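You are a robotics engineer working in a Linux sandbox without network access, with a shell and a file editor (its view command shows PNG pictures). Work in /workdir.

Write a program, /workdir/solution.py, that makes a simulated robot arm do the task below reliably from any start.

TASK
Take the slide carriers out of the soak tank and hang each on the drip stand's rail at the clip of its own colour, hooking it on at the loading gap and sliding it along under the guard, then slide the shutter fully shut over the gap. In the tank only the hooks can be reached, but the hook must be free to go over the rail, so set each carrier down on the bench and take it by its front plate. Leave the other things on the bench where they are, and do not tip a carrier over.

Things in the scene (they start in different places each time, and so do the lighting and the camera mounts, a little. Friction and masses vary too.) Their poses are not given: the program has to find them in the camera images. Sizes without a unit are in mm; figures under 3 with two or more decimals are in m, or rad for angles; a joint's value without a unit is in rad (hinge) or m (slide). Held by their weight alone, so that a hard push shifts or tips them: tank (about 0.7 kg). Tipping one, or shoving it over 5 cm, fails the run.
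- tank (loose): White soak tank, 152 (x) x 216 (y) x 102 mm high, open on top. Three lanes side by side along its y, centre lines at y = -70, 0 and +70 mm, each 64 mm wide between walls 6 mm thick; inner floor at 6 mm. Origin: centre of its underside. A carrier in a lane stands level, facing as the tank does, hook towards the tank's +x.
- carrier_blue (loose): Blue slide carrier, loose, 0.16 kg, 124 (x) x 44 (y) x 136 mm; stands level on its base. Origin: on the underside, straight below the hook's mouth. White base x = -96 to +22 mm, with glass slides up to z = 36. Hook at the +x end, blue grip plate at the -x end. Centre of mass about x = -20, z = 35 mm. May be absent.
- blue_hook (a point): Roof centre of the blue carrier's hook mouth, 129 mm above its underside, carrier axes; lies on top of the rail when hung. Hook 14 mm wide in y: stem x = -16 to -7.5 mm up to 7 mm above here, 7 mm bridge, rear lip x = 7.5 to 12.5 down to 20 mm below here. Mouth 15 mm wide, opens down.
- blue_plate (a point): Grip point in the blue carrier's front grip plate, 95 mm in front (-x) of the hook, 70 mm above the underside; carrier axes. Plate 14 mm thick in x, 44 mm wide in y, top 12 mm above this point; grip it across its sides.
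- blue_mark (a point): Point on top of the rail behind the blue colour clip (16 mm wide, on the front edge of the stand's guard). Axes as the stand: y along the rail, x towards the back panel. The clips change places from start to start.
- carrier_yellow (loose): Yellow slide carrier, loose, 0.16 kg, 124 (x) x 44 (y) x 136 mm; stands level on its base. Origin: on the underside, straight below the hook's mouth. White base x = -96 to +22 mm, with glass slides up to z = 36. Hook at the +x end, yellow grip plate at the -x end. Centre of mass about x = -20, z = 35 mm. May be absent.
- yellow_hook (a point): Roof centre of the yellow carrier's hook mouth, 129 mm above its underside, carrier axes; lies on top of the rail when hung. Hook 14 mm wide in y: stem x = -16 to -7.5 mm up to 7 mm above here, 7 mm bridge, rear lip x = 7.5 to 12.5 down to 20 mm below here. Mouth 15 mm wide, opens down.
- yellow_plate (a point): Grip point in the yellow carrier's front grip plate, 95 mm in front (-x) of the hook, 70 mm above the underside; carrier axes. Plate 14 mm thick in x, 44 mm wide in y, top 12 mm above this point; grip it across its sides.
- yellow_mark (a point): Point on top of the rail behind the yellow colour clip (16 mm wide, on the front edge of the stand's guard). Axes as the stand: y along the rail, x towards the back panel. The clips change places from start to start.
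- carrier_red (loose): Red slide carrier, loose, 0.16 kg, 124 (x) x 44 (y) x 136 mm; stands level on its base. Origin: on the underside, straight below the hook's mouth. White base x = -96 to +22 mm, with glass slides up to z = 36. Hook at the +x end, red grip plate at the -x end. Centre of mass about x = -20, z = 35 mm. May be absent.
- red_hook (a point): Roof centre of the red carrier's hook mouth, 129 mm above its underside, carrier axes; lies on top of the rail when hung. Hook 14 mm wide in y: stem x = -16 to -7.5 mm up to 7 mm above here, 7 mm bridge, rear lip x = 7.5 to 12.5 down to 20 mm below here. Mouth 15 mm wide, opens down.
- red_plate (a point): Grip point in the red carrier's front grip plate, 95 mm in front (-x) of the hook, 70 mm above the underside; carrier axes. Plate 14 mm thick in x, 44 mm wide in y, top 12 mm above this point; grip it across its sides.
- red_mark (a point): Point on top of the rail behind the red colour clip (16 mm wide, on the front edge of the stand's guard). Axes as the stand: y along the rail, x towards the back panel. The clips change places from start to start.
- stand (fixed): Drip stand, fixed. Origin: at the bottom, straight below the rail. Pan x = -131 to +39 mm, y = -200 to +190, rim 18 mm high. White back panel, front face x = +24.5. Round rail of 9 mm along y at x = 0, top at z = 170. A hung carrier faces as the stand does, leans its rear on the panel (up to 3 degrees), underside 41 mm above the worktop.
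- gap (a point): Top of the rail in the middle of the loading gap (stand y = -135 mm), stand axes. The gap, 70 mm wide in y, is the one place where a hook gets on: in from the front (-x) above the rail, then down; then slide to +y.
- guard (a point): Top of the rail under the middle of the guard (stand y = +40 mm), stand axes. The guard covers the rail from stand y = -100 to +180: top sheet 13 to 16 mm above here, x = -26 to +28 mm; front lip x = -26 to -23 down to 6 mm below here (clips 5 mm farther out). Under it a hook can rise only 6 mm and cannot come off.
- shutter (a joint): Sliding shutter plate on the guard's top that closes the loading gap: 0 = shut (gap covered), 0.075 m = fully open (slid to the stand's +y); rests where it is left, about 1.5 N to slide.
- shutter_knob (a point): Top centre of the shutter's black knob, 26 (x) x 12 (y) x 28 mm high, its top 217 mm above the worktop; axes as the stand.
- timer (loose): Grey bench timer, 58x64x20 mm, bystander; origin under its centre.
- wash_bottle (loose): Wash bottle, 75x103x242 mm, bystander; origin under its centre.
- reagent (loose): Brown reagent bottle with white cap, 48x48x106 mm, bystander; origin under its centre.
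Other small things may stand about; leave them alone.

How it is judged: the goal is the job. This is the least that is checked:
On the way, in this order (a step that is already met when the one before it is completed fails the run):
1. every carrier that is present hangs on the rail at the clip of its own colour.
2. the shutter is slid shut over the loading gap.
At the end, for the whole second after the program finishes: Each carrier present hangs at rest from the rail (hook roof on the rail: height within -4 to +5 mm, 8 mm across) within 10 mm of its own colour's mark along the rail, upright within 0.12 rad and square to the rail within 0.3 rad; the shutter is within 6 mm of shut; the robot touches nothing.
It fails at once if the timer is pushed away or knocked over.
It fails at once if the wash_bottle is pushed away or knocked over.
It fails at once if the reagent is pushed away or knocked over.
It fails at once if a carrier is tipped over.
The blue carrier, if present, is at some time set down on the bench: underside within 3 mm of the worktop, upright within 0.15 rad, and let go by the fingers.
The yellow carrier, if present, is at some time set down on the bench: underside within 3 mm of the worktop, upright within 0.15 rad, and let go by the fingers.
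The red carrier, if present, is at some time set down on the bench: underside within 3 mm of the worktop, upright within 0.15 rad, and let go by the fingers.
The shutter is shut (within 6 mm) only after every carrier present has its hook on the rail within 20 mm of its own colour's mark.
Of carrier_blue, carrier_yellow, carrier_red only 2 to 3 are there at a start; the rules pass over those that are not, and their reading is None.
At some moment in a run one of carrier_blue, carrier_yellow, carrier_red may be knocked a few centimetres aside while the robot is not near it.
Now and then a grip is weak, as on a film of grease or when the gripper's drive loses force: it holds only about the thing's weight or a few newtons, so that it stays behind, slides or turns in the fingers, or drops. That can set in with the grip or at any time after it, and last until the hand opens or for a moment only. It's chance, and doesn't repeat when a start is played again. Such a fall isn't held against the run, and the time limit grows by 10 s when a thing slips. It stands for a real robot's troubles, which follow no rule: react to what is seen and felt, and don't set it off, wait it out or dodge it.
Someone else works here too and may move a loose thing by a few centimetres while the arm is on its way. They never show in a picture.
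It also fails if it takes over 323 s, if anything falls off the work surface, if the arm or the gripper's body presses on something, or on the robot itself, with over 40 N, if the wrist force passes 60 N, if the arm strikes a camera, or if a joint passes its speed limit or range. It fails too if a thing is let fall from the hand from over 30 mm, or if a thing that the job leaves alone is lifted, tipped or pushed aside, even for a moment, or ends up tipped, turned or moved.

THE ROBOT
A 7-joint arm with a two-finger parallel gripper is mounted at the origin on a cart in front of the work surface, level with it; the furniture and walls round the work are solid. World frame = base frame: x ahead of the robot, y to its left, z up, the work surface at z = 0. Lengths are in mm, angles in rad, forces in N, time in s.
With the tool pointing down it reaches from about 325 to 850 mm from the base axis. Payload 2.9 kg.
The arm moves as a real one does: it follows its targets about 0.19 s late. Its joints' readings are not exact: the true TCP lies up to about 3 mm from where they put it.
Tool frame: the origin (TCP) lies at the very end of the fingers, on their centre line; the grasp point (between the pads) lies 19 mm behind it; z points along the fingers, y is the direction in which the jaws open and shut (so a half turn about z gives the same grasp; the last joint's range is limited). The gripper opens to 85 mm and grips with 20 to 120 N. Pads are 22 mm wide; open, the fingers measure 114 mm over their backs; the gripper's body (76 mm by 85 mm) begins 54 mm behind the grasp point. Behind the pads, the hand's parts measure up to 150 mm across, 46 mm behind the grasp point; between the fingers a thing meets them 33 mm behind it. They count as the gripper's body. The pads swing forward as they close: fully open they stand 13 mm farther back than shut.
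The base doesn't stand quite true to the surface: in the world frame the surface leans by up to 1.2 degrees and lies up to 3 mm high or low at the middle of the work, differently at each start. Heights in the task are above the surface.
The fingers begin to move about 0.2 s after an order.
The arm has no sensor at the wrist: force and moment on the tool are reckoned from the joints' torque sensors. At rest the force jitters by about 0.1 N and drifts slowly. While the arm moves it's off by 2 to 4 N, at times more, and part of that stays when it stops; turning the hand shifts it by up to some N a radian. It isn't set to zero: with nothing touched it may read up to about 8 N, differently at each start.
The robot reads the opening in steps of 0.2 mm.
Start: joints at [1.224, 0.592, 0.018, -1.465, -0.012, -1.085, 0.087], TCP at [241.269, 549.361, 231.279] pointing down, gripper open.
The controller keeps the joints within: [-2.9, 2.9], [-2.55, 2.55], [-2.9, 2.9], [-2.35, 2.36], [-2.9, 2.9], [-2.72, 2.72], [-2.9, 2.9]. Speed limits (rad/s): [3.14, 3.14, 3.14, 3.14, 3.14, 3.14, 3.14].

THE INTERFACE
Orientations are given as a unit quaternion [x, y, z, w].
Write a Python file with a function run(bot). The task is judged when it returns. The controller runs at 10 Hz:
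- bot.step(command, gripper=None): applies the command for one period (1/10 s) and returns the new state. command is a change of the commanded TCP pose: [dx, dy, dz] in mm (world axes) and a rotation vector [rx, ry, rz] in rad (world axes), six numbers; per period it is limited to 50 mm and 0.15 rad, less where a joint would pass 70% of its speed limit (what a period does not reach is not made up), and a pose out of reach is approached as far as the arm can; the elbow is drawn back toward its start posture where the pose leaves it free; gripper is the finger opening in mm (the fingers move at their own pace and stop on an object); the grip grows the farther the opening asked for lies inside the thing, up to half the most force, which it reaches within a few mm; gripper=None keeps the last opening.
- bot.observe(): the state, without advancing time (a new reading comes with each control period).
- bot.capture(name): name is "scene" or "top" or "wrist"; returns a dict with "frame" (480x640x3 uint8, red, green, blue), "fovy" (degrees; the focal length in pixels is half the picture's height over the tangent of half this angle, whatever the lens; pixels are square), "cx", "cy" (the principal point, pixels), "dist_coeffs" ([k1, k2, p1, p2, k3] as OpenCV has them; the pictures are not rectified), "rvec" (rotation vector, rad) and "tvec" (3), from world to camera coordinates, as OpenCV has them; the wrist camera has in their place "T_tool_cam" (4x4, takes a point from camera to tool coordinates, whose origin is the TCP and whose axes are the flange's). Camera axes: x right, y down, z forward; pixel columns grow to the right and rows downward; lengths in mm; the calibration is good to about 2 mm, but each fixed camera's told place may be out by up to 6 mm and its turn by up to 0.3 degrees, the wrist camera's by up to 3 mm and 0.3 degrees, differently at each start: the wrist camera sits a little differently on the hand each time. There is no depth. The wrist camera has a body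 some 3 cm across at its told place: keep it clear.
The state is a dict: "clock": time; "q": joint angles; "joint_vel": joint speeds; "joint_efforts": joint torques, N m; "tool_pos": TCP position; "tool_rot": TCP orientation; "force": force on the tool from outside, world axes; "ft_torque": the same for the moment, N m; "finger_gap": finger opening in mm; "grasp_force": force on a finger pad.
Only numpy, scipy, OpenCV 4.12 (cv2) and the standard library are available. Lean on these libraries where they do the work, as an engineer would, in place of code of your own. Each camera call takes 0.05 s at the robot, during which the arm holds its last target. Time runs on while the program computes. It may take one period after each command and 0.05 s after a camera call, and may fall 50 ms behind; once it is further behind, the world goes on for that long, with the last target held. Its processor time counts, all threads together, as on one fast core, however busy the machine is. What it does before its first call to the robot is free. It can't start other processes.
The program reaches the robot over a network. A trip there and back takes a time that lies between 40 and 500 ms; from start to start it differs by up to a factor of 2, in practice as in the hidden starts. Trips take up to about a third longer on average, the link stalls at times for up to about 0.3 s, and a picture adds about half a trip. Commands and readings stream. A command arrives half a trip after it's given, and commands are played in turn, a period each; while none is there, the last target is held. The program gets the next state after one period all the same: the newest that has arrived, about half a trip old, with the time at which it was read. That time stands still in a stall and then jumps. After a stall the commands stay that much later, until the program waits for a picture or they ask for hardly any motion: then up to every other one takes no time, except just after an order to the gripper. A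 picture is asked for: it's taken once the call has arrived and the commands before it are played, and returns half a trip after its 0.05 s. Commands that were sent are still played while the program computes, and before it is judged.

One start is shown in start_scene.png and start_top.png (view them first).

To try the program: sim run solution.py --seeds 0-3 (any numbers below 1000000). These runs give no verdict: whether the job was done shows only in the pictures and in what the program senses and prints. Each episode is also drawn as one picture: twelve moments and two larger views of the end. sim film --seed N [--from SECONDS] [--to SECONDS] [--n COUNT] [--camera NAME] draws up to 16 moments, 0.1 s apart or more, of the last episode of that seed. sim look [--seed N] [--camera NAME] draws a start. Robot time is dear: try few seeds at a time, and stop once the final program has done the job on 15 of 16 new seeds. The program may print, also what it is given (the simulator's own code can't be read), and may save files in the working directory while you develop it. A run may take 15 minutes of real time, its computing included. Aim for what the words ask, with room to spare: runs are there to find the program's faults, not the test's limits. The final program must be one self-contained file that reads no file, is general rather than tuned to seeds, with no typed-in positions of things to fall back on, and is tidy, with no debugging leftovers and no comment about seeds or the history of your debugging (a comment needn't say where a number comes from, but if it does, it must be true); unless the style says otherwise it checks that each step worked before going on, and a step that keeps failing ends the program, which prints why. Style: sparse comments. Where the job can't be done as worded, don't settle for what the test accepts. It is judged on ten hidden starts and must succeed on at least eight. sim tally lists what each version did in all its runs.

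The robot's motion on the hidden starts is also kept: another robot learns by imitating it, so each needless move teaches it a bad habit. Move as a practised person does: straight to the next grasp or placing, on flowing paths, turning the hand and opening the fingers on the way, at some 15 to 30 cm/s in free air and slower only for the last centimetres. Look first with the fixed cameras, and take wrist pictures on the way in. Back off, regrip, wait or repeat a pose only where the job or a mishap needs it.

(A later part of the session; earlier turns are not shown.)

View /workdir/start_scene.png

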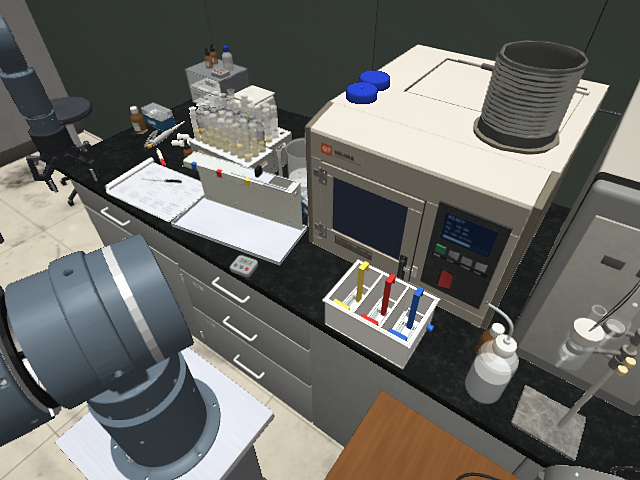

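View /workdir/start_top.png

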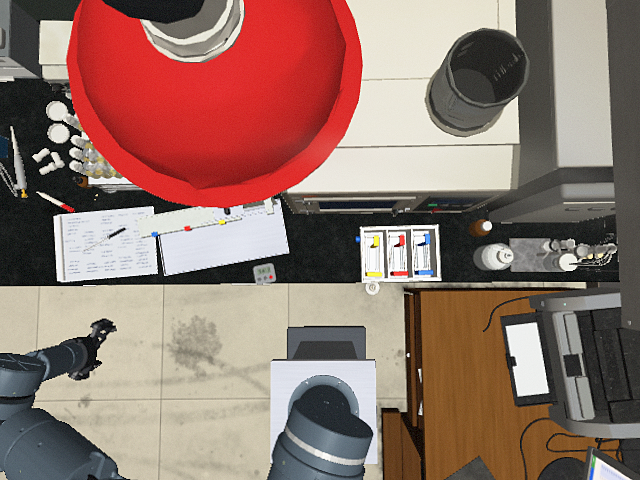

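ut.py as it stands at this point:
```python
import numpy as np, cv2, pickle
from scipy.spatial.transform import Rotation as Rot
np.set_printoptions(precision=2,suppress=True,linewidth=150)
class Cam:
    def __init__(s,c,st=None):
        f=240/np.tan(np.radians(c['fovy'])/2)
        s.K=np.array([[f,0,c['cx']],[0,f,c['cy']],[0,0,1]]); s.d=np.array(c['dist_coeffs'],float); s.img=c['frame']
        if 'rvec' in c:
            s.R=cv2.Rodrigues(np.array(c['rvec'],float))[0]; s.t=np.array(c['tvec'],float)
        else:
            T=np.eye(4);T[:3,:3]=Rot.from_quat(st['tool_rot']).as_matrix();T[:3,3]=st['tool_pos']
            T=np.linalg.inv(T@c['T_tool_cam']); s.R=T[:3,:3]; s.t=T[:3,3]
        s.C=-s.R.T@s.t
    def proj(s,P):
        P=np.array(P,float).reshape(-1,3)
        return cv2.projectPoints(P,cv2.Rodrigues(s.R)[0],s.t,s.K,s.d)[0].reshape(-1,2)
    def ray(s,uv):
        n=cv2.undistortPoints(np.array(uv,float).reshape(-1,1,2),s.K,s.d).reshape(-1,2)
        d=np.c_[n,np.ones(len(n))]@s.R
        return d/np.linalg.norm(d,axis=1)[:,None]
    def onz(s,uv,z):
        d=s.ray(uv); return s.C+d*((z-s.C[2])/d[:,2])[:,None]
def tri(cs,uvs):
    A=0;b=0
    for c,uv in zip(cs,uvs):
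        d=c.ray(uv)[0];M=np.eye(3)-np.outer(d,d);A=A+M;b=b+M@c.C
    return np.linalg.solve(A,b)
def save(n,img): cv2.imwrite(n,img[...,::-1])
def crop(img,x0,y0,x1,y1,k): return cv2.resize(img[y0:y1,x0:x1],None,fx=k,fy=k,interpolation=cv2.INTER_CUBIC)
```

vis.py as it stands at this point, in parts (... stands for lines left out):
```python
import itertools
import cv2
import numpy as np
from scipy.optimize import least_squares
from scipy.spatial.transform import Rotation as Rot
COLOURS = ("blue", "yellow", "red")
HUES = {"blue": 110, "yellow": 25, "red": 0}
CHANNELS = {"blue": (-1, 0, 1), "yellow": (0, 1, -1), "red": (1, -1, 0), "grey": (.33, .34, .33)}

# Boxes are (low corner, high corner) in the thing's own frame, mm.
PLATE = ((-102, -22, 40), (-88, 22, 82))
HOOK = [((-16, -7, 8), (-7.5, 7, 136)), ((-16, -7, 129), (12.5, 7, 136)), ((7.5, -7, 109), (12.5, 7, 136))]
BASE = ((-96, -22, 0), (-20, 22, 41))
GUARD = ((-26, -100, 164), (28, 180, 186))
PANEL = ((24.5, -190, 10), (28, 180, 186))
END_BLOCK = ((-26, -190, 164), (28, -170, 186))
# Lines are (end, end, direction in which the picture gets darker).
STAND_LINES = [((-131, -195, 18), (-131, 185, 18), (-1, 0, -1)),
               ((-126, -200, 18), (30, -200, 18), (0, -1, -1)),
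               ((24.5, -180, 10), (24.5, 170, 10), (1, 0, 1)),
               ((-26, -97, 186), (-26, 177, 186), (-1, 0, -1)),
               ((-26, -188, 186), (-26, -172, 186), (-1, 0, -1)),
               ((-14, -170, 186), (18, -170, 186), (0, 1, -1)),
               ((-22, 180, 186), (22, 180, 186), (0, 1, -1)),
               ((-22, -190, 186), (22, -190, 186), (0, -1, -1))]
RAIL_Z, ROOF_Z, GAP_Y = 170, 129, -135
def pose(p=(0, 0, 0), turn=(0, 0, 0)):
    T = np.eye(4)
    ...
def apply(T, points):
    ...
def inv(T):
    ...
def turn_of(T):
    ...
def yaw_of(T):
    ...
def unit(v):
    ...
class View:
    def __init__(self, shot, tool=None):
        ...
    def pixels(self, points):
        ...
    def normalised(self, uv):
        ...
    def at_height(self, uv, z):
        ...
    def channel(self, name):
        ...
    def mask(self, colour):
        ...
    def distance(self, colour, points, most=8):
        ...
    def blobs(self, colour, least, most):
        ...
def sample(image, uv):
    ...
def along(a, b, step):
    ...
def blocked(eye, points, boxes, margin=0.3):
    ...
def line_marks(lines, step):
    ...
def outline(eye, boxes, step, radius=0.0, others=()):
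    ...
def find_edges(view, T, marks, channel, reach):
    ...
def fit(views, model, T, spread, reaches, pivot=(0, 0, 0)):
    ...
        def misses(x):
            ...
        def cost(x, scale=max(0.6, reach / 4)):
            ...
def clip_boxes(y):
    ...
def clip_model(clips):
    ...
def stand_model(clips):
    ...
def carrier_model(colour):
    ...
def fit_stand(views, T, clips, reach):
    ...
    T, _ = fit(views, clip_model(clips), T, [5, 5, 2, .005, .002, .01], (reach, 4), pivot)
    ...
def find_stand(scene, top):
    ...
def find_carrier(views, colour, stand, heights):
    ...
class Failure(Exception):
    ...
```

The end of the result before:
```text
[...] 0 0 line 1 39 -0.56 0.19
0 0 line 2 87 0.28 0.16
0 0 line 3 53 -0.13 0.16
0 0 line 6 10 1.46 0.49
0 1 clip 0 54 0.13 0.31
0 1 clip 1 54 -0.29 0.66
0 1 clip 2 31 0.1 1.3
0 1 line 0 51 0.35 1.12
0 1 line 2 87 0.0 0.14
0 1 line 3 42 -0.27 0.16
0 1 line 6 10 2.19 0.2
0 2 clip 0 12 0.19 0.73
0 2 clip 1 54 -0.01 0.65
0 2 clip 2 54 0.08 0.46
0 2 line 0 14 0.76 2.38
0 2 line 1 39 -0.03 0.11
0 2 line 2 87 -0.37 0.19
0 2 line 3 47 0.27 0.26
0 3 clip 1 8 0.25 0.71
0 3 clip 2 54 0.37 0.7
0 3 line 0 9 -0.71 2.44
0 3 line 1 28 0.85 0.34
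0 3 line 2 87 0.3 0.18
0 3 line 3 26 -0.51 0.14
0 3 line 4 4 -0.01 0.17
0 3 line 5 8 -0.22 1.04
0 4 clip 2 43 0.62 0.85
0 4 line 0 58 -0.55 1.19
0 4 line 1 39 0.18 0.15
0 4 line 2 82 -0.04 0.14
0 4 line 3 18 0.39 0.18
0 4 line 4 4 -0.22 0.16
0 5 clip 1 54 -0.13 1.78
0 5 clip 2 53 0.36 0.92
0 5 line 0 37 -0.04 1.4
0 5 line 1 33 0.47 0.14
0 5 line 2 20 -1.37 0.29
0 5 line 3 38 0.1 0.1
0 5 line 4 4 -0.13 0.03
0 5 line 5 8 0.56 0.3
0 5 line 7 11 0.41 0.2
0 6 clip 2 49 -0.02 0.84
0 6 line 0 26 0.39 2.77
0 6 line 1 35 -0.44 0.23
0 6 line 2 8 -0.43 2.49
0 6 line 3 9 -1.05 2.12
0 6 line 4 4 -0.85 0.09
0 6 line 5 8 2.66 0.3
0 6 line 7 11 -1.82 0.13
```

```bash
cd /workdir; sed -i 's/((24.5, -180, 10), (24.5, 170, 10)/((24.5, -180, 6), (24.5, 170, 6)/; s/PANEL = ((24.5, -190, 10)/PANEL = ((24.5, -190, 6)/' vis.py
cat > mot.py <<'E'
from vis import *

PERIOD, ACCEL, TURN_ARM = 0.1, 450.0, 300.0


def tool_of(state):
    return pose(state["tool_pos"], Rot.from_quat(state["tool_rot"]).as_rotvec())


def grip_pose(point, tilt):
    """Tool pose with the grasp point at `point`, jaws along y and the hand leaning back by `tilt`."""
    return pose(point, (0, -tilt, 0)) @ pose(turn=(np.pi, 0, 0)) @ pose((0, 0, 19))


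def shifted(T, by):
    return pose(by) @ T


def plan(start, legs):
    """Poses, a period apart, along legs of (pose, speed, corner radius)."""
    nodes = np.array([np.r_[T[:3, 3], TURN_ARM * turn_of(T @ inv(start))] for T in [start] + [l[0] for l in legs]])
    points, limits = [nodes[0]], [0.0]

    def add(new, speed):
        points.extend(new)
        limits.extend([speed] * len(new))

    for i, (_, speed, radius) in enumerate(legs, 1):
        if i == len(legs):
            add([*along(points[-1], nodes[i], 1), nodes[i]], speed)
            break
        back, ahead = points[-1] - nodes[i], nodes[i + 1] - nodes[i]
        r = min(radius, np.linalg.norm(back), 0.6 * np.linalg.norm(ahead))
        a, b = nodes[i] + r * unit(back), nodes[i] + r * unit(ahead)
        add(along(points[-1], a, 1), speed)
        u = np.linspace(0, 1, int(2 * r) + 3)[:, None]
        bend = np.linalg.norm(unit(back) + unit(ahead))
        add((1 - u) ** 2 * a + 2 * u * (1 - u) * nodes[i] + u ** 2 * b,
            min(max(speed, legs[i][1]), np.sqrt(2 * ACCEL * max(r, 1) / max(bend, 1e-3))))
    points, v = np.array(points), np.array(limits)
    ds = np.linalg.norm(np.diff(points, axis=0), axis=1) + 1e-9
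    v[-1] = 0
    for i in range(len(ds)):
        v[i + 1] = min(v[i + 1], np.sqrt(v[i] ** 2 + 2 * ACCEL * ds[i]))
    for i in reversed(range(len(ds))):
        v[i] = min(v[i], np.sqrt(v[i + 1] ** 2 + 2 * ACCEL * ds[i]))
    t = np.r_[0, np.cumsum(2 * ds / (v[1:] + v[:-1]))]
    times = np.linspace(0, t[-1], int(np.ceil(t[-1] / PERIOD)) + 1)[1:]
    path = np.array([np.interp(times, t, column) for column in points.T]).T
    path = np.vstack([nodes[0], nodes[0], path, nodes[-1], nodes[-1]])
    path = 0.25 * path[:-2] + 0.5 * path[1:-1] + 0.25 * path[2:]
    return [pose(p[:3], p[3:] / TURN_ARM) @ pose(-start[:3, 3]) @ start for p in path]
E
cat > rec.py <<'E'
import pickle,glob,numpy as np
class Rec:
    def __init__(s,bot): s.bot=bot; s.log=[]; s.pics=[]; s.notes=[]
    def step(s,c,gripper=None):
        st=s.bot.step(c,gripper); s.log.append((np.array(c),gripper,st)); return st
    def observe(s): return s.bot.observe()
    def capture(s,n):
        c=s.bot.capture(n); s.pics.append((n,c,s.bot.observe(),len(s.log))); return c
    def save(s):
        k=len(glob.glob('/workdir/d/r_*.pkl')); pickle.dump(dict(log=s.log,pics=s.pics,notes=s.notes),open(f'/workdir/d/r_{k}.pkl','wb')); print('saved',k)
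E
cat > probe2.py <<'E'
import sys; sys.path.insert(0,'/workdir')
from mot import *
from rec import Rec
np.set_printoptions(precision=2,suppress=True,linewidth=170)
class Arm:
    def __init__(s,bot):
        s.bot=bot; s.state=bot.observe(); s.target=tool_of(s.state); s.sent=s.target; s.trim=np.zeros(6)
    def send(s,T,g=None):
        s.target=T; T=pose(T[:3,3]+s.trim[:3],s.trim[3:])@pose(-T[:3,3])@T
        s.state=s.bot.step(np.r_[T[:3,3]-s.sent[:3,3],turn_of(T@inv(s.sent))],g); s.sent=T
        s.bot.notes.append((s.target,s.trim.copy()))
    def move(s,legs,g=None):
        for T in plan(s.target,legs): s.send(T,g)
    def hold(s,n,g=None):
        for _ in range(n): s.send(s.target,g)
    def err(s):
        M=tool_of(s.state); return np.r_[M[:3,3]-s.target[:3,3],turn_of(M@inv(s.target))]
    def look(s,tag,n=5):
        s.hold(n); c=s.bot.capture('wrist'); s.state=s.bot.observe()
        print(tag,round(s.state['clock'],1),'err',s.err()*[1,1,1,57,57,57],'q',s.state['q'],'F',s.state['force'],s.state['finger_gap'],round(s.state['grasp_force'],1))
        return View(c,tool_of(s.state))
def show(tag,T): print('   ',tag,T[:3,3],np.degrees(turn_of(T)))
def run(bot):
    bot=Rec(bot)
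    try: job(bot)
    finally: bot.save()
def job(bot):
    F=[View(bot.capture(n)) for n in('scene','top')]; a=Arm(bot)
    S,cl=find_stand(*F); show('stand',S)
    cs={c:find_carrier(F,c,pose(),[6]) for c in COLOURS}
    a.move([(S@grip_pose((-175,0,290),.44),250,0)])
    v=a.look('stand'); a.trim-=a.err(); S,cl,n=fit_stand([v],S,cl,24); show('stand',S); print(cl,n)
    c=max((c for c in cs if cs[c] is not None),key=cl.get); C=cs[c]; show(c,C)
    def level(C,z):
        L=inv(S)@C; return S@pose((L[0,3],L[1,3],z),(0,0,yaw_of(L)))
    HG=grip_pose((-8,0,120),.44); PG=grip_pose((-95,0,68),.26)
    C=level(C,6)
    a.move([(C@shifted(HG,(-15,0,55)),250,0)],40)
    v=a.look('pre'); C,n=fit([v],carrier_model(c),C,[8,8,.1,.001,.001,.1],(24,8,4,3),(0,0,130)); show(n,inv(S)@C)
    a.move([(C@HG,80,0)]); a.look('at',3); a.hold(7,0); v=a.look('closed',1)
    H=inv(v.tool)@C
    B=level(pose((540,-15,0),(0,0,.05)),0)
    a.move([(shifted(a.target,(0,0,175)),200,30),(shifted(B,(0,0,175))@inv(H),250,50),(shifted(B,(0,0,20))@inv(H),200,0)])
    v=a.look('over'); C,n=fit([v],carrier_model(c),v.tool@H,[3,3,3,.02,.03,.02],(8,4,3),(0,0,130)); show(n,inv(v.tool@H)@C)
    a.move([(shifted(B,(0,0,5))@inv(H),50,0)]); a.hold(5)
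    for i in range(20):
        a.send(shifted(a.target,(0,0,-.5))); print('  dn',(inv(S)@a.target@H)[2,3].round(2),(inv(S)@tool_of(a.state)@H)[2,3].round(2),a.state['force'])
        if i==0: f0=a.state['force']
        if a.state['force'][2]-f0[2]>10: break
    v=a.look('down',3); a.hold(6,64)
    a.move([(B@shifted(PG,(-5,0,45)),150,0)])
    v=a.look('preplate'); C,n=fit([v],carrier_model(c),B,[8,8,.1,.001,.001,.1],(24,8,4,3),(-50,0,80)); show(n,inv(B)@C)
    a.move([(C@PG,80,0)]); a.look('at',3); a.hold(7,30); v=a.look('closed',1)
    H=inv(v.tool)@C; C2,n=fit([v],carrier_model(c),C,[3,3,3,.02,.03,.02],(8,4,3),(-95,0,70)); show(n,inv(C)@C2)
    at=lambda x,y,z:S@pose((x,y,RAIL_Z-ROOF_Z+z))@inv(H)
    a.move([(shifted(a.target,(0,0,67)),150,35),(at(-50,GAP_Y,27),200,0)])
    v=a.look('pregap'); C=v.tool@H; C2,n=fit([v],carrier_model(c),C,[3,3,3,.02,.03,.02],(8,4,3),(-95,0,70)); show(n,inv(C)@C2)
    def creep(tag,d,n,lim):
        a.hold(4); f0=a.state['force']
        for i in range(n):
            a.send(shifted(a.target,S[:3,:3]@d)); f=S[:3,:3].T@(a.state['force']-f0)
            print('  ',tag,apply(inv(S)@a.target@H,(0,0,129))-(0,0,170),apply(inv(S)@tool_of(a.state)@H,(0,0,129))-(0,0,170),f)
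            if np.linalg.norm(f)>lim: return True
    a.move([(at(-36,GAP_Y,27),50,0)])
    if creep('in',(2.,0,0),18,8): a.look('blocked'); return
    creep('in',(.5,0,0),14,6); a.look('panel',2)
    a.move([(at(0,GAP_Y,27),30,2),(at(0,GAP_Y,4),30,0)]); a.look('gap')
    creep('dn',(0,0,-.5),18,4); a.look('rail',2)
    a.move([(at(0,GAP_Y,2),30,0)]); a.move([(at(0,cl[c],2),100,0)]); a.look('mark')
    creep('dn',(0,0,-.5),14,4); a.hold(6,60); a.look('released',2)
    a.move([(shifted(a.target,S[:3,:3]@(-30,0,60)),150,0)]); a.look('away')
    [bot.capture(n) for n in('scene','top')]
E
sim run probe2.py --seeds 0-0
```

```text
seed 0: ran (44.75 s, 0.5 s of it while the program computed)
  peaks (forces smoothed over 0.04 s; joint_speed as a share of its limit): {'wrist_N': 28.07, 'joint_speed': 0.43}
  printed:
        stand [572.39 333.39   4.53] [ 0.16  0.41 10.45]
    stand 4.0 err [ 1.59 -0.18  6.07 -0.09 -0.63 -0.08] q [ 1.41  0.41 -0.6  -1.96 -0.11 -0.5   0.8 ] F [ 5.19  0.53 -1.64] 85.44 0.0
        stand [567.01 327.84   5.81] [ 0.78  0.17 10.26]
    {'blue': np.float64(142.77404430586375), 'yellow': np.float64(45.200229249146815), 'red': np.float64(-44.72881588235509)} 350
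        blue [ 505.17 -195.66   10.17] [ 0.51 -0.26 -2.39]
    pre 7.6 err [-0.34 -0.46  0.12  0.02  0.05 -0.14] q [-0.54  0.37  0.15 -2.13  0.43 -0.27 -0.76] F [ 7.06 -1.33 -2.49] 39.936 0.0
        75 [-162.9  -504.56    5.99] [  0.01  -0.   -11.97]
    at 9.2 err [0.07 0.76 0.46 0.02 0.05 0.  ] q [-0.6   0.49  0.22 -2.14  0.54 -0.14 -0.91] F [ 6.26 -2.32 -0.37] 39.936 0.0
    closed 10.2 err [-1.69 -0.41 -0.51 -0.04  0.11 -0.19] q [-0.6   0.49  0.21 -2.14  0.55 -0.14 -0.92] F [ 6.52 -1.28  3.97] 13.056 60.9
    over 14.1 err [-0.22  0.87  0.12  0.08  0.08  0.01] q [ 0.04  0.5  -0.   -2.15  0.28 -0.06 -0.28] F [ 6.52 -1.38 -2.58] 13.056 60.1
        89 [-1.54  1.08 -2.04] [ 0.94  0.04 -0.15]
      dn 4.5 5.07 [ 6.47 -2.18 -2.81]
      dn 4.0 5.01 [ 6.49 -2.26 -2.83]
      dn 3.5 4.92 [ 6.81 -2.29 -2.68]
      dn 3.0 3.81 [ 7.07 -2.04 -2.88]
      dn 2.5 3.04 [ 6.99 -1.78 -2.92]
      dn 2.0 2.46 [ 6.31 -1.29 -3.18]
      dn 1.5 2.4 [ 6.35 -1.62 -3.18]
      dn 1.0 1.92 [ 6.1  -1.4  -3.17]
      dn 0.5 1.48 [ 6.14 -1.43 -3.01]
      dn -0.0 1.05 [ 5.88 -1.42 -2.77]
      dn -0.5 0.74 [ 5.79 -1.51 -2.83]
      dn -1.0 0.09 [ 6.08 -1.38 -2.8 ]
      dn -1.5 -0.16 [ 4.76 -1.21  0.85]
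      dn -2.0 -0.2 [ 3.09 -1.21  5.94]
      dn -2.5 -0.23 [ 0.76 -1.15 13.55]
    down 17.3 err [ 1.74 -0.15  2.22  0.04 -0.24 -0.12] q [ 0.02  0.54  0.03 -2.15  0.34 -0.01 -0.34] F [-2.36 -0.6  25.21] 13.056 63.8
    preplate 19.9 err [-0.66  0.42  0.07  0.01  0.12  0.11] q [ 0.11  0.51 -0.09 -2.21  0.34 -0.18 -0.34] F [ 8.58 -0.93 -3.46] 63.93600000000001 0.0
        96 [-0.11 -2.77  0.02] [ 0.01 -0.   -0.27]
    at 21.4 err [0.34 0.74 0.55 0.06 0.02 0.01] q [ 0.04  0.61 -0.01 -2.22  0.39 -0.06 -0.4 ] F [ 6.33 -1.29 -1.54] 63.93600000000001 0.0
    closed 22.5 err [-0.06  0.71 -0.06  0.05  0.06  0.  ] q [ 0.04  0.61 -0.01 -2.22  0.39 -0.06 -0.4 ] F [ 5.5  -0.87  8.05] 43.008 62.6
        50 [ 4.38  1.26 -0.32] [ 0.71 -0.5   0.27]
    pregap 25.4 err [ 0.63 -0.89  0.2  -0.02  0.07 -0.11] q [ 0.71  0.57 -0.28 -2.05  0.3  -0.3   0.04] F [ 5.49 -1.5  -4.98] 43.008 61.1
        82 [4.88 1.03 1.13] [ 0.51 -1.26  0.3 ]
       in [ -34. -135.   27.] [ -35.93 -134.57   26.85] [-0.01 -0.01  0.07]
       in [ -32. -135.   27.] [ -35.78 -134.47   26.7 ] [-0.13 -0.11 -0.06]
       in [ -30. -135.   27.] [ -35.6  -134.39   26.58] [-0.19 -0.14 -0.01]
       in [ -28. -135.   27.] [ -35.22 -134.72   26.47] [-0.75 -0.38 -0.33]
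       in [ -26. -135.   27.] [ -33.08 -134.5    27.43] [ 0.07 -0.36 -0.81]
       in [ -24. -135.   27.] [ -33.08 -134.5    27.43] [ 0.07 -0.36 -0.81]
       in [ -22. -135.   27.] [ -29.06 -134.5    27.03] [-0.05 -0.26 -1.  ]
       in [ -20. -135.   27.] [ -27.41 -134.57   26.7 ] [ 0.12  0.12 -0.94]
       in [ -18. -135.   27.] [ -25.95 -134.58   26.7 ] [ 0.35  0.03 -1.36]
       in [ -16. -135.   27.] [ -24.07 -134.55   26.84] [ 0.44 -0.06 -1.06]
       in [ -14. -135.   27.] [ -22.06 -134.49   26.92] [ 0.32  0.09 -0.91]
       in [ -12. -135.   27.] [ -20.42 -134.49   26.89] [ 0.15  0.35 -1.09]
       in [ -10. -135.   27.] [ -18.12 -134.52   26.84] [ 0.06  0.14 -1.37]
       in [  -8. -135.   27.] [ -16.12 -134.52   26.83] [-0.24  0.27 -1.36]
       in [  -6. -135.   27.] [ -14.12 -134.52   26.84] [-0.46  0.34 -1.25]
       in [  -4. -135.   27.] [ -12.29 -134.52   26.85] [-0.38  0.23 -1.13]
       in [  -2. -135.   27.] [ -10.29 -134.51   26.85] [-0.35  0.42 -0.91]
       in [   0. -135.   27.] [  -8.12 -134.51   26.85] [-0.45  0.23 -1.44]
       in [   0.5 -135.    27. ] [  -0.12 -134.57   26.75] [ 0.73  0.05 -0.25]
       in [   1. -135.   27.] [  -0.03 -134.58   26.67] [ 0.68  0.11 -0.25]
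       in [   1.5 -135.    27. ] [   0.07 -134.52   26.63] [0.65 0.04 0.01]
       in [   2. -135.   27.] [   0.18 -134.46   26.53] [ 0.62 -0.   -0.04]
       in [   2.5 -135.    27. ] [   0.33 -134.52   26.45] [ 0.65 -0.04 -0.06]
       in [   3. -135.   27.] [   0.49 -134.66   26.35] [ 0.68 -0.01 -0.07]
       in [   3.5 -135.    27. ] [   0.85 -134.76   26.37] [ 0.19 -0.14 -0.13]
       in [   4. -135.   27.] [   2.34 -134.4    27.2 ] [ 0.81 -0.17 -0.43]
       in [   4.5 -135.    27. ] [   2.49 -134.44   27.03] [ 0.75 -0.03 -0.69]
       in [   5. -135.   27.] [   2.65 -134.52   26.98] [-0.43 -0.2  -0.68]
       in [   5.5 -135.    27. ] [   2.73 -134.57   26.83] [-2.   -0.01 -0.08]
       in [   6. -135.   27.] [   2.82 -134.63   26.65] [-5.34  0.28  1.  ]
       in [   6.5 -135.    27. ] [   2.95 -134.66   26.55] [-4.99  0.34  0.88]
       in [   7. -135.   27.] [   3.04 -134.7    26.4 ] [-6.78  0.34  1.43]
    panel 30.6 err [-4.32 -0.59 -1.39 -0.01  0.58 -0.02] q [ 0.61  0.61 -0.21 -1.94  0.19 -0.37  0.11] F [-6.82 -2.43 -1.47] 43.008 61.9
    gap 32.6 err [0.03 0.73 0.08 0.14 0.07 0.  ] q [ 0.61  0.64 -0.19 -1.97  0.2  -0.29  0.1 ] F [ 7.2  -0.58 -3.2 ] 43.008 61.2
       dn [   0.  -135.     3.5] [   0.19 -134.5     3.92] [-0.01  0.01  0.06]
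       dn [  -0. -135.    3.] [   0.2 -134.5    3.9] [-0.02 -0.04  0.06]
       dn [  -0.  -135.     2.5] [   0.24 -134.5     3.68] [ 0.11 -0.01  0.04]
       dn [  -0. -135.    2.] [   0.23 -134.52    3.19] [ 0.1  -0.02  0.15]
       dn [  -0.  -135.     1.5] [   0.22 -134.46    2.66] [-0.04  0.16 -0.07]
       dn [  -0. -135.    1.] [   0.18 -134.52    2.14] [ 0.03  0.16 -0.16]
       dn [  -0.  -135.     0.5] [   0.14 -134.54    1.61] [ 0.03  0.06 -0.17]
       dn [  -0. -135.   -0.] [   0.18 -134.48    1.16] [0.04 0.02 0.03]
       dn [  -0.  -135.    -0.5] [   0.2  -134.5     0.68] [-0.14 -0.12  0.12]
       dn [  -0. -135.   -1.] [   0.22 -134.52    0.2 ] [-0.26 -0.2   0.02]
       dn [   0.  -135.    -1.5] [   0.34 -134.48   -0.18] [-0.49 -0.1   1.02]
       dn [  -0. -135.   -2.] [   0.52 -134.48   -0.47] [-0.76 -0.15  2.31]
       dn [   0.  -135.    -2.5] [   0.69 -134.49   -0.76] [-1.07 -0.03  4.03]
    rail 34.8 err [ 1.2   0.86  0.78  0.15 -0.08  0.04] q [ 0.6   0.65 -0.19 -1.97  0.21 -0.28  0.1 ] F [ 5.4  -0.96  5.83] 43.008 62.2
    mark 39.3 err [-1.94  3.31 -2.17 -0.12  0.13  0.34] q [ 1.12  0.83 -0.27 -1.61  0.06 -0.52  0.72] F [ 6.87 -0.96 -4.46] 43.008 61.1
       dn [  0.   142.77   1.5 ] [  0.   143.02   1.78] [-0.12 -0.28  0.08]
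       dn [  0.   142.77   1.  ] [  0.13 143.2    1.88] [-0.31 -0.27  0.29]
       dn [  0.   142.77   0.5 ] [  0.12 143.14   1.59] [-0.55 -0.39  0.45]
       dn [  0.   142.77  -0.  ] [  0.11 143.17   1.12] [-0.51 -0.43  0.46]
       dn [  0.   142.77  -0.5 ] [  0.11 143.19   0.61] [-0.5  -0.43  0.84]
       dn [  0.   142.77  -1.  ] [  0.11 143.2    0.12] [-0.71 -0.66  1.08]
       dn [  0.   142.77  -1.5 ] [  0.11 143.21  -0.32] [-0.73 -0.61  1.3 ]
       dn [  0.   142.77  -2.  ] [  0.04 143.23  -0.7 ] [-3.01 -0.7   4.66]
    released 41.4 err [-0.09  0.57  0.15  0.12  0.09 -0.  ] q [ 1.1   0.82 -0.23 -1.64  0.   -0.5   0.77] F [ 7.    0.84 -2.87] 59.903999999999996 0.0
    away 43.1 err [ 0.82 -0.52  0.87  0.04 -0.08 -0.05] q [ 1.15  0.69 -0.25 -1.68 -0.03 -0.59  0.82] F [ 7.39 -0.85 -3.75] 59.903999999999996 0.0
    saved 0
seed 0 drawn, picture: /workdir/pics/film_3_0.png
1 run
```

```bash
cd /workdir; cat > sh.py <<'E'
from ut import *; import sys
o=pickle.load(open(f'd/r_{sys.argv[1]}.pkl','rb')); idx=[int(a) for a in sys.argv[2:]] or range(len(o['pics']))
im=[o['pics'][i][1]['frame'].copy() for i in idx]
for i,m in zip(idx,im): cv2.putText(m,f"{i} t={o['pics'][i][2]['clock']:.1f}",(5,470),0,.7,(0,255,0),2)
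w=3 if len(im)<=9 else 4 if len(im)<=16 else 6
while len(im)%w: im.append(im[0]*0)
m=np.vstack([np.hstack(im[i:i+w]) for i in range(0,len(im),w)]); save('a.png',cv2.resize(m,None,fx=3/w,fy=3/w,interpolation=cv2.INTER_AREA))
E
python3 sh.py 0 2 3 5 6 8 10 11 13 17; python3 -c "
from mot import *; import pickle
np.set_printoptions(precision=2,suppress=True,linewidth=170)
o=pickle.load(open('d/r_0.pkl','rb')); S=pose((567.01,327.84,5.81),np.radians([.78,.17,10.26]))
for (c,g,s),(T,tr) in zip(o['log'],o['notes']):
  if 34.8<s['clock']<40: print(round(s['clock'],2),(inv(S)@T)[:3,3],(inv(S)@tool_of(s))[:3,3],np.degrees(turn_of(tool_of(s)@inv(T))),s['q'],s['force'])
"
```

View /workdir/a.png

```text
34.89 [ -90.14 -134.29   88.38] [ -88.8  -133.65   88.84] [ 0.16 -0.08  0.04] [ 0.6   0.65 -0.19 -1.97  0.21 -0.28  0.1 ] [ 5.42 -0.96  5.83]
35.0 [ -90.13 -134.29   89.5 ] [ -88.8  -133.64   88.84] [ 0.16 -0.08  0.04] [ 0.6   0.65 -0.19 -1.97  0.21 -0.28  0.1 ] [ 5.43 -0.99  5.81]
35.1 [ -90.13 -134.29   91.15] [ -88.8  -133.64   88.84] [ 0.16 -0.08  0.04] [ 0.6   0.65 -0.19 -1.97  0.21 -0.28  0.1 ] [ 5.47 -0.98  5.87]
35.2 [ -90.13 -134.29   92.27] [ -88.8  -133.64   88.84] [ 0.16 -0.08  0.04] [ 0.6   0.65 -0.19 -1.97  0.21 -0.28  0.1 ] [ 5.42 -0.99  5.8 ]
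35.29 [ -90.13 -134.29   92.57] [ -88.8  -133.64   88.84] [ 0.16 -0.08  0.04] [ 0.6   0.65 -0.19 -1.97  0.21 -0.28  0.1 ] [ 5.43 -1.    5.8 ]
35.39 [ -90.13 -133.75   92.57] [ -88.8  -133.64   88.84] [ 0.16 -0.08  0.04] [ 0.6   0.65 -0.19 -1.97  0.21 -0.28  0.1 ] [ 5.43 -1.02  5.79]
35.49 [ -90.13 -131.11   92.57] [ -88.8  -133.64   88.84] [ 0.16 -0.08  0.04] [ 0.6   0.65 -0.19 -1.97  0.21 -0.28  0.1 ] [ 5.48 -1.04  5.77]
35.6 [ -90.14 -125.06   92.57] [ -88.8  -133.64   88.84] [ 0.16 -0.08  0.04] [ 0.6   0.65 -0.19 -1.97  0.21 -0.28  0.1 ] [ 5.42 -1.04  5.83]
35.69 [ -90.14 -116.32   92.57] [ -88.81 -133.47   88.86] [ 0.18 -0.08 -0.05] [ 0.6   0.65 -0.19 -1.97  0.21 -0.28  0.1 ] [ 5.94 -1.49  5.78]
35.79 [ -90.14 -106.69   92.57] [ -89.4  -129.99   89.16] [ 0.27 -0.1  -0.23] [ 0.61  0.65 -0.19 -1.97  0.21 -0.28  0.11] [ 8.07 -4.11  3.45]
35.9 [-90.14 -97.02  92.57] [ -91.41 -123.41   89.85] [ 0.26  0.01 -0.23] [ 0.63  0.65 -0.2  -1.97  0.21 -0.28  0.13] [ 7.05 -4.15 -0.32]
36.0 [-90.14 -87.34  92.57] [ -91.78 -114.01   90.6 ] [ 0.17  0.17 -0.11] [ 0.66  0.66 -0.2  -1.96  0.21 -0.29  0.14] [ 6.64 -3.15 -2.49]
36.09 [-90.14 -77.66  92.57] [ -91.13 -103.86   90.94] [ 0.19  0.16 -0.03] [ 0.68  0.66 -0.21 -1.95  0.21 -0.3   0.16] [ 7.08 -2.37 -3.65]
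36.2 [-90.14 -67.98  92.57] [-90.87 -92.7   91.26] [0.17 0.16 0.02] [ 0.71  0.67 -0.22 -1.94  0.21 -0.31  0.19] [ 7.63 -2.32 -4.13]
36.3 [-90.14 -58.31  92.57] [-90.68 -82.76  91.63] [0.17 0.14 0.01] [ 0.74  0.68 -0.23 -1.93  0.21 -0.31  0.21] [ 7.35 -1.9  -5.07]
36.4 [-90.14 -48.63  92.57] [-90.54 -72.92  91.92] [ 0.2   0.13 -0.03] [ 0.76  0.68 -0.24 -1.92  0.21 -0.32  0.23] [ 6.77 -2.27 -5.25]
36.49 [-90.14 -38.95  92.58] [-90.51 -63.97  92.05] [ 0.23  0.13 -0.1 ] [ 0.79  0.69 -0.25 -1.91  0.21 -0.33  0.25] [ 6.56 -1.98 -5.48]
36.6 [-90.14 -29.27  92.58] [-90.6  -53.41  92.06] [ 0.29  0.15 -0.2 ] [ 0.81  0.7  -0.25 -1.89  0.21 -0.33  0.27] [ 6.58 -1.96 -4.75]
36.7 [-90.14 -19.6   92.58] [-90.52 -43.9   92.11] [ 0.25  0.15 -0.17] [ 0.83  0.7  -0.26 -1.88  0.2  -0.34  0.29] [ 6.   -2.   -4.79]
36.8 [-90.14  -9.92  92.58] [-90.26 -34.45  92.27] [ 0.2   0.12 -0.09] [ 0.85  0.71 -0.27 -1.87  0.2  -0.35  0.31] [ 6.36 -2.42 -4.82]
36.9 [-90.14  -0.24  92.58] [-90.2  -24.88  92.31] [ 0.18  0.12 -0.06] [ 0.87  0.72 -0.27 -1.86  0.2  -0.36  0.34] [ 7.36 -1.98 -4.63]
37.0 [-90.14   9.44  92.58] [-90.13 -15.28  92.34] [ 0.16  0.11 -0.04] [ 0.89  0.72 -0.28 -1.85  0.19 -0.36  0.36] [ 7.19 -2.24 -5.09]
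37.1 [-90.14  19.11  92.58] [-90.09  -5.65  92.37] [ 0.15  0.1  -0.02] [ 0.91  0.73 -0.28 -1.84  0.19 -0.37  0.38] [ 7.1  -2.46 -4.95]
37.2 [-90.14  28.79  92.58] [-90.07   4.    92.38] [ 0.14  0.1  -0.01] [ 0.93  0.74 -0.28 -1.82  0.19 -0.38  0.4 ] [ 7.29 -3.37 -4.5 ]
37.3 [-90.14  38.47  92.58] [-90.06  13.65  92.39] [ 0.14  0.1  -0.01] [ 0.95  0.74 -0.29 -1.81  0.18 -0.39  0.42] [ 6.94 -3.32 -4.65]
37.4 [-90.14  48.15  92.58] [-90.05  23.32  92.39] [ 0.13  0.1  -0.  ] [ 0.97  0.75 -0.29 -1.8   0.18 -0.4   0.44] [ 7.39 -3.31 -4.59]
37.5 [-90.14  57.83  92.58] [-90.05  32.98  92.39] [0.13 0.1  0.  ] [ 0.98  0.76 -0.29 -1.78  0.17 -0.41  0.46] [ 7.61 -3.54 -4.63]
37.6 [-90.14  67.5   92.58] [-90.04  42.65  92.39] [0.13 0.1  0.  ] [ 1.    0.76 -0.29 -1.77  0.17 -0.41  0.49] [ 7.38 -3.44 -5.15]
37.7 [-90.14  77.18  92.58] [-90.04  52.32  92.39] [0.13 0.1  0.  ] [ 1.02  0.77 -0.3  -1.76  0.16 -0.42  0.51] [ 6.63 -3.35 -4.7 ]
37.8 [-90.14  86.86  92.58] [-90.04  62.    92.39] [0.13 0.1  0.  ] [ 1.03  0.78 -0.3  -1.74  0.15 -0.43  0.53] [ 6.57 -3.07 -4.38]
37.89 [-90.14  96.54  92.58] [-90.04  70.86  92.39] [0.13 0.1  0.  ] [ 1.04  0.78 -0.3  -1.73  0.15 -0.44  0.55] [ 6.73 -3.17 -4.37]
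38.0 [-90.14 106.21  92.58] [-90.05  81.34  92.38] [0.13 0.1  0.  ] [ 1.06  0.79 -0.3  -1.71  0.14 -0.45  0.57] [ 6.66 -2.37 -5.07]
38.1 [-90.14 115.89  92.58] [-90.    90.92  92.42] [ 0.12  0.09 -0.  ] [ 1.07  0.8  -0.3  -1.7   0.14 -0.46  0.59] [ 6.68 -2.6  -4.96]
38.2 [-90.14 125.52  92.58] [-89.79 100.24  92.58] [ 0.11  0.07 -0.03] [ 1.08  0.81 -0.3  -1.68  0.13 -0.47  0.61] [ 7.22 -3.48 -4.9 ]
38.28 [-90.14 134.26  92.58] [-89.78 107.66  92.67] [ 0.07  0.07 -0.08] [ 1.09  0.81 -0.3  -1.67  0.12 -0.48  0.63] [ 7.08 -3.66 -5.44]
38.39 [-90.14 140.31  92.58] [-89.84 116.88  92.75] [-0.02  0.07 -0.16] [ 1.1   0.82 -0.3  -1.65  0.11 -0.5   0.65] [ 4.8  -4.26 -4.6 ]
38.5 [-90.14 142.95  92.58] [-89.91 125.21  92.81] [-0.12  0.07 -0.25] [ 1.11  0.83 -0.3  -1.63  0.11 -0.51  0.67] [ 1.65 -5.51 -5.18]
38.6 [-90.14 143.49  92.58] [-89.98 132.57  92.62] [-0.13  0.07 -0.22] [ 1.12  0.83 -0.29 -1.62  0.1  -0.52  0.68] [ 1.77 -5.06 -5.44]
38.7 [-90.14 143.49  92.58] [-90.03 137.69  92.51] [-0.11  0.07 -0.19] [ 1.13  0.83 -0.29 -1.61  0.09 -0.52  0.7 ] [ 1.76 -4.51 -5.47]
38.8 [-90.14 143.49  92.58] [-90.05 139.73  92.49] [-0.13  0.07 -0.21] [ 1.13  0.83 -0.29 -1.61  0.09 -0.52  0.7 ] [ 1.75 -4.97 -5.64]
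38.9 [-90.14 143.49  92.58] [-90.06 140.66  92.31] [-0.16  0.06 -0.19] [ 1.13  0.83 -0.29 -1.61  0.08 -0.52  0.71] [ 2.76 -4.83 -5.18]
39.0 [-90.14 143.49  92.58] [-90.07 142.06  92.09] [-0.16  0.02 -0.07] [ 1.13  0.83 -0.28 -1.61  0.08 -0.52  0.71] [ 4.55 -3.59 -5.06]
39.1 [-90.14 143.49  92.58] [-90.25 144.32  91.64] [-0.13  0.01  0.15] [ 1.13  0.83 -0.28 -1.61  0.07 -0.52  0.72] [ 7.49 -1.02 -4.84]
39.36 [-90.14 143.49  92.58] [-90.54 146.33  90.21] [-0.13  0.12  0.27] [ 1.12  0.83 -0.27 -1.61  0.06 -0.52  0.72] [ 6.58 -0.06 -3.83]
39.47 [-90.14 143.49  92.58] [-90.18 145.6   90.97] [-0.06  0.15  0.12] [ 1.12  0.83 -0.27 -1.61  0.06 -0.52  0.73] [ 5.85  0.18 -5.44]
39.57 [-90.14 143.49  92.58] [-90.39 144.19  91.81] [-0.06  0.17  0.03] [ 1.12  0.83 -0.27 -1.61  0.06 -0.52  0.73] [ 6.76  0.83 -5.79]
39.67 [-90.14 143.49  92.58] [-90.67 143.56  92.35] [-0.06  0.2  -0.02] [ 1.12  0.83 -0.26 -1.62  0.05 -0.52  0.73] [ 6.65  1.11 -5.46]
39.77 [-90.14 143.49  92.08] [-90.32 143.85  92.57] [ 0.04  0.14 -0.02] [ 1.11  0.82 -0.26 -1.62  0.05 -0.52  0.73] [ 6.57  0.81 -5.38]
39.86 [-90.14 143.49  91.58] [-90.14 144.08  92.6 ] [ 0.09  0.11 -0.01] [ 1.11  0.82 -0.26 -1.62  0.05 -0.52  0.74] [ 6.39  0.79 -5.17]
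39.97 [-90.14 143.49  91.08] [-90.13 144.04  92.3 ] [ 0.1   0.1  -0.01] [ 1.11  0.82 -0.26 -1.62  0.04 -0.52  0.74] [ 6.18  0.63 -5.01]
```

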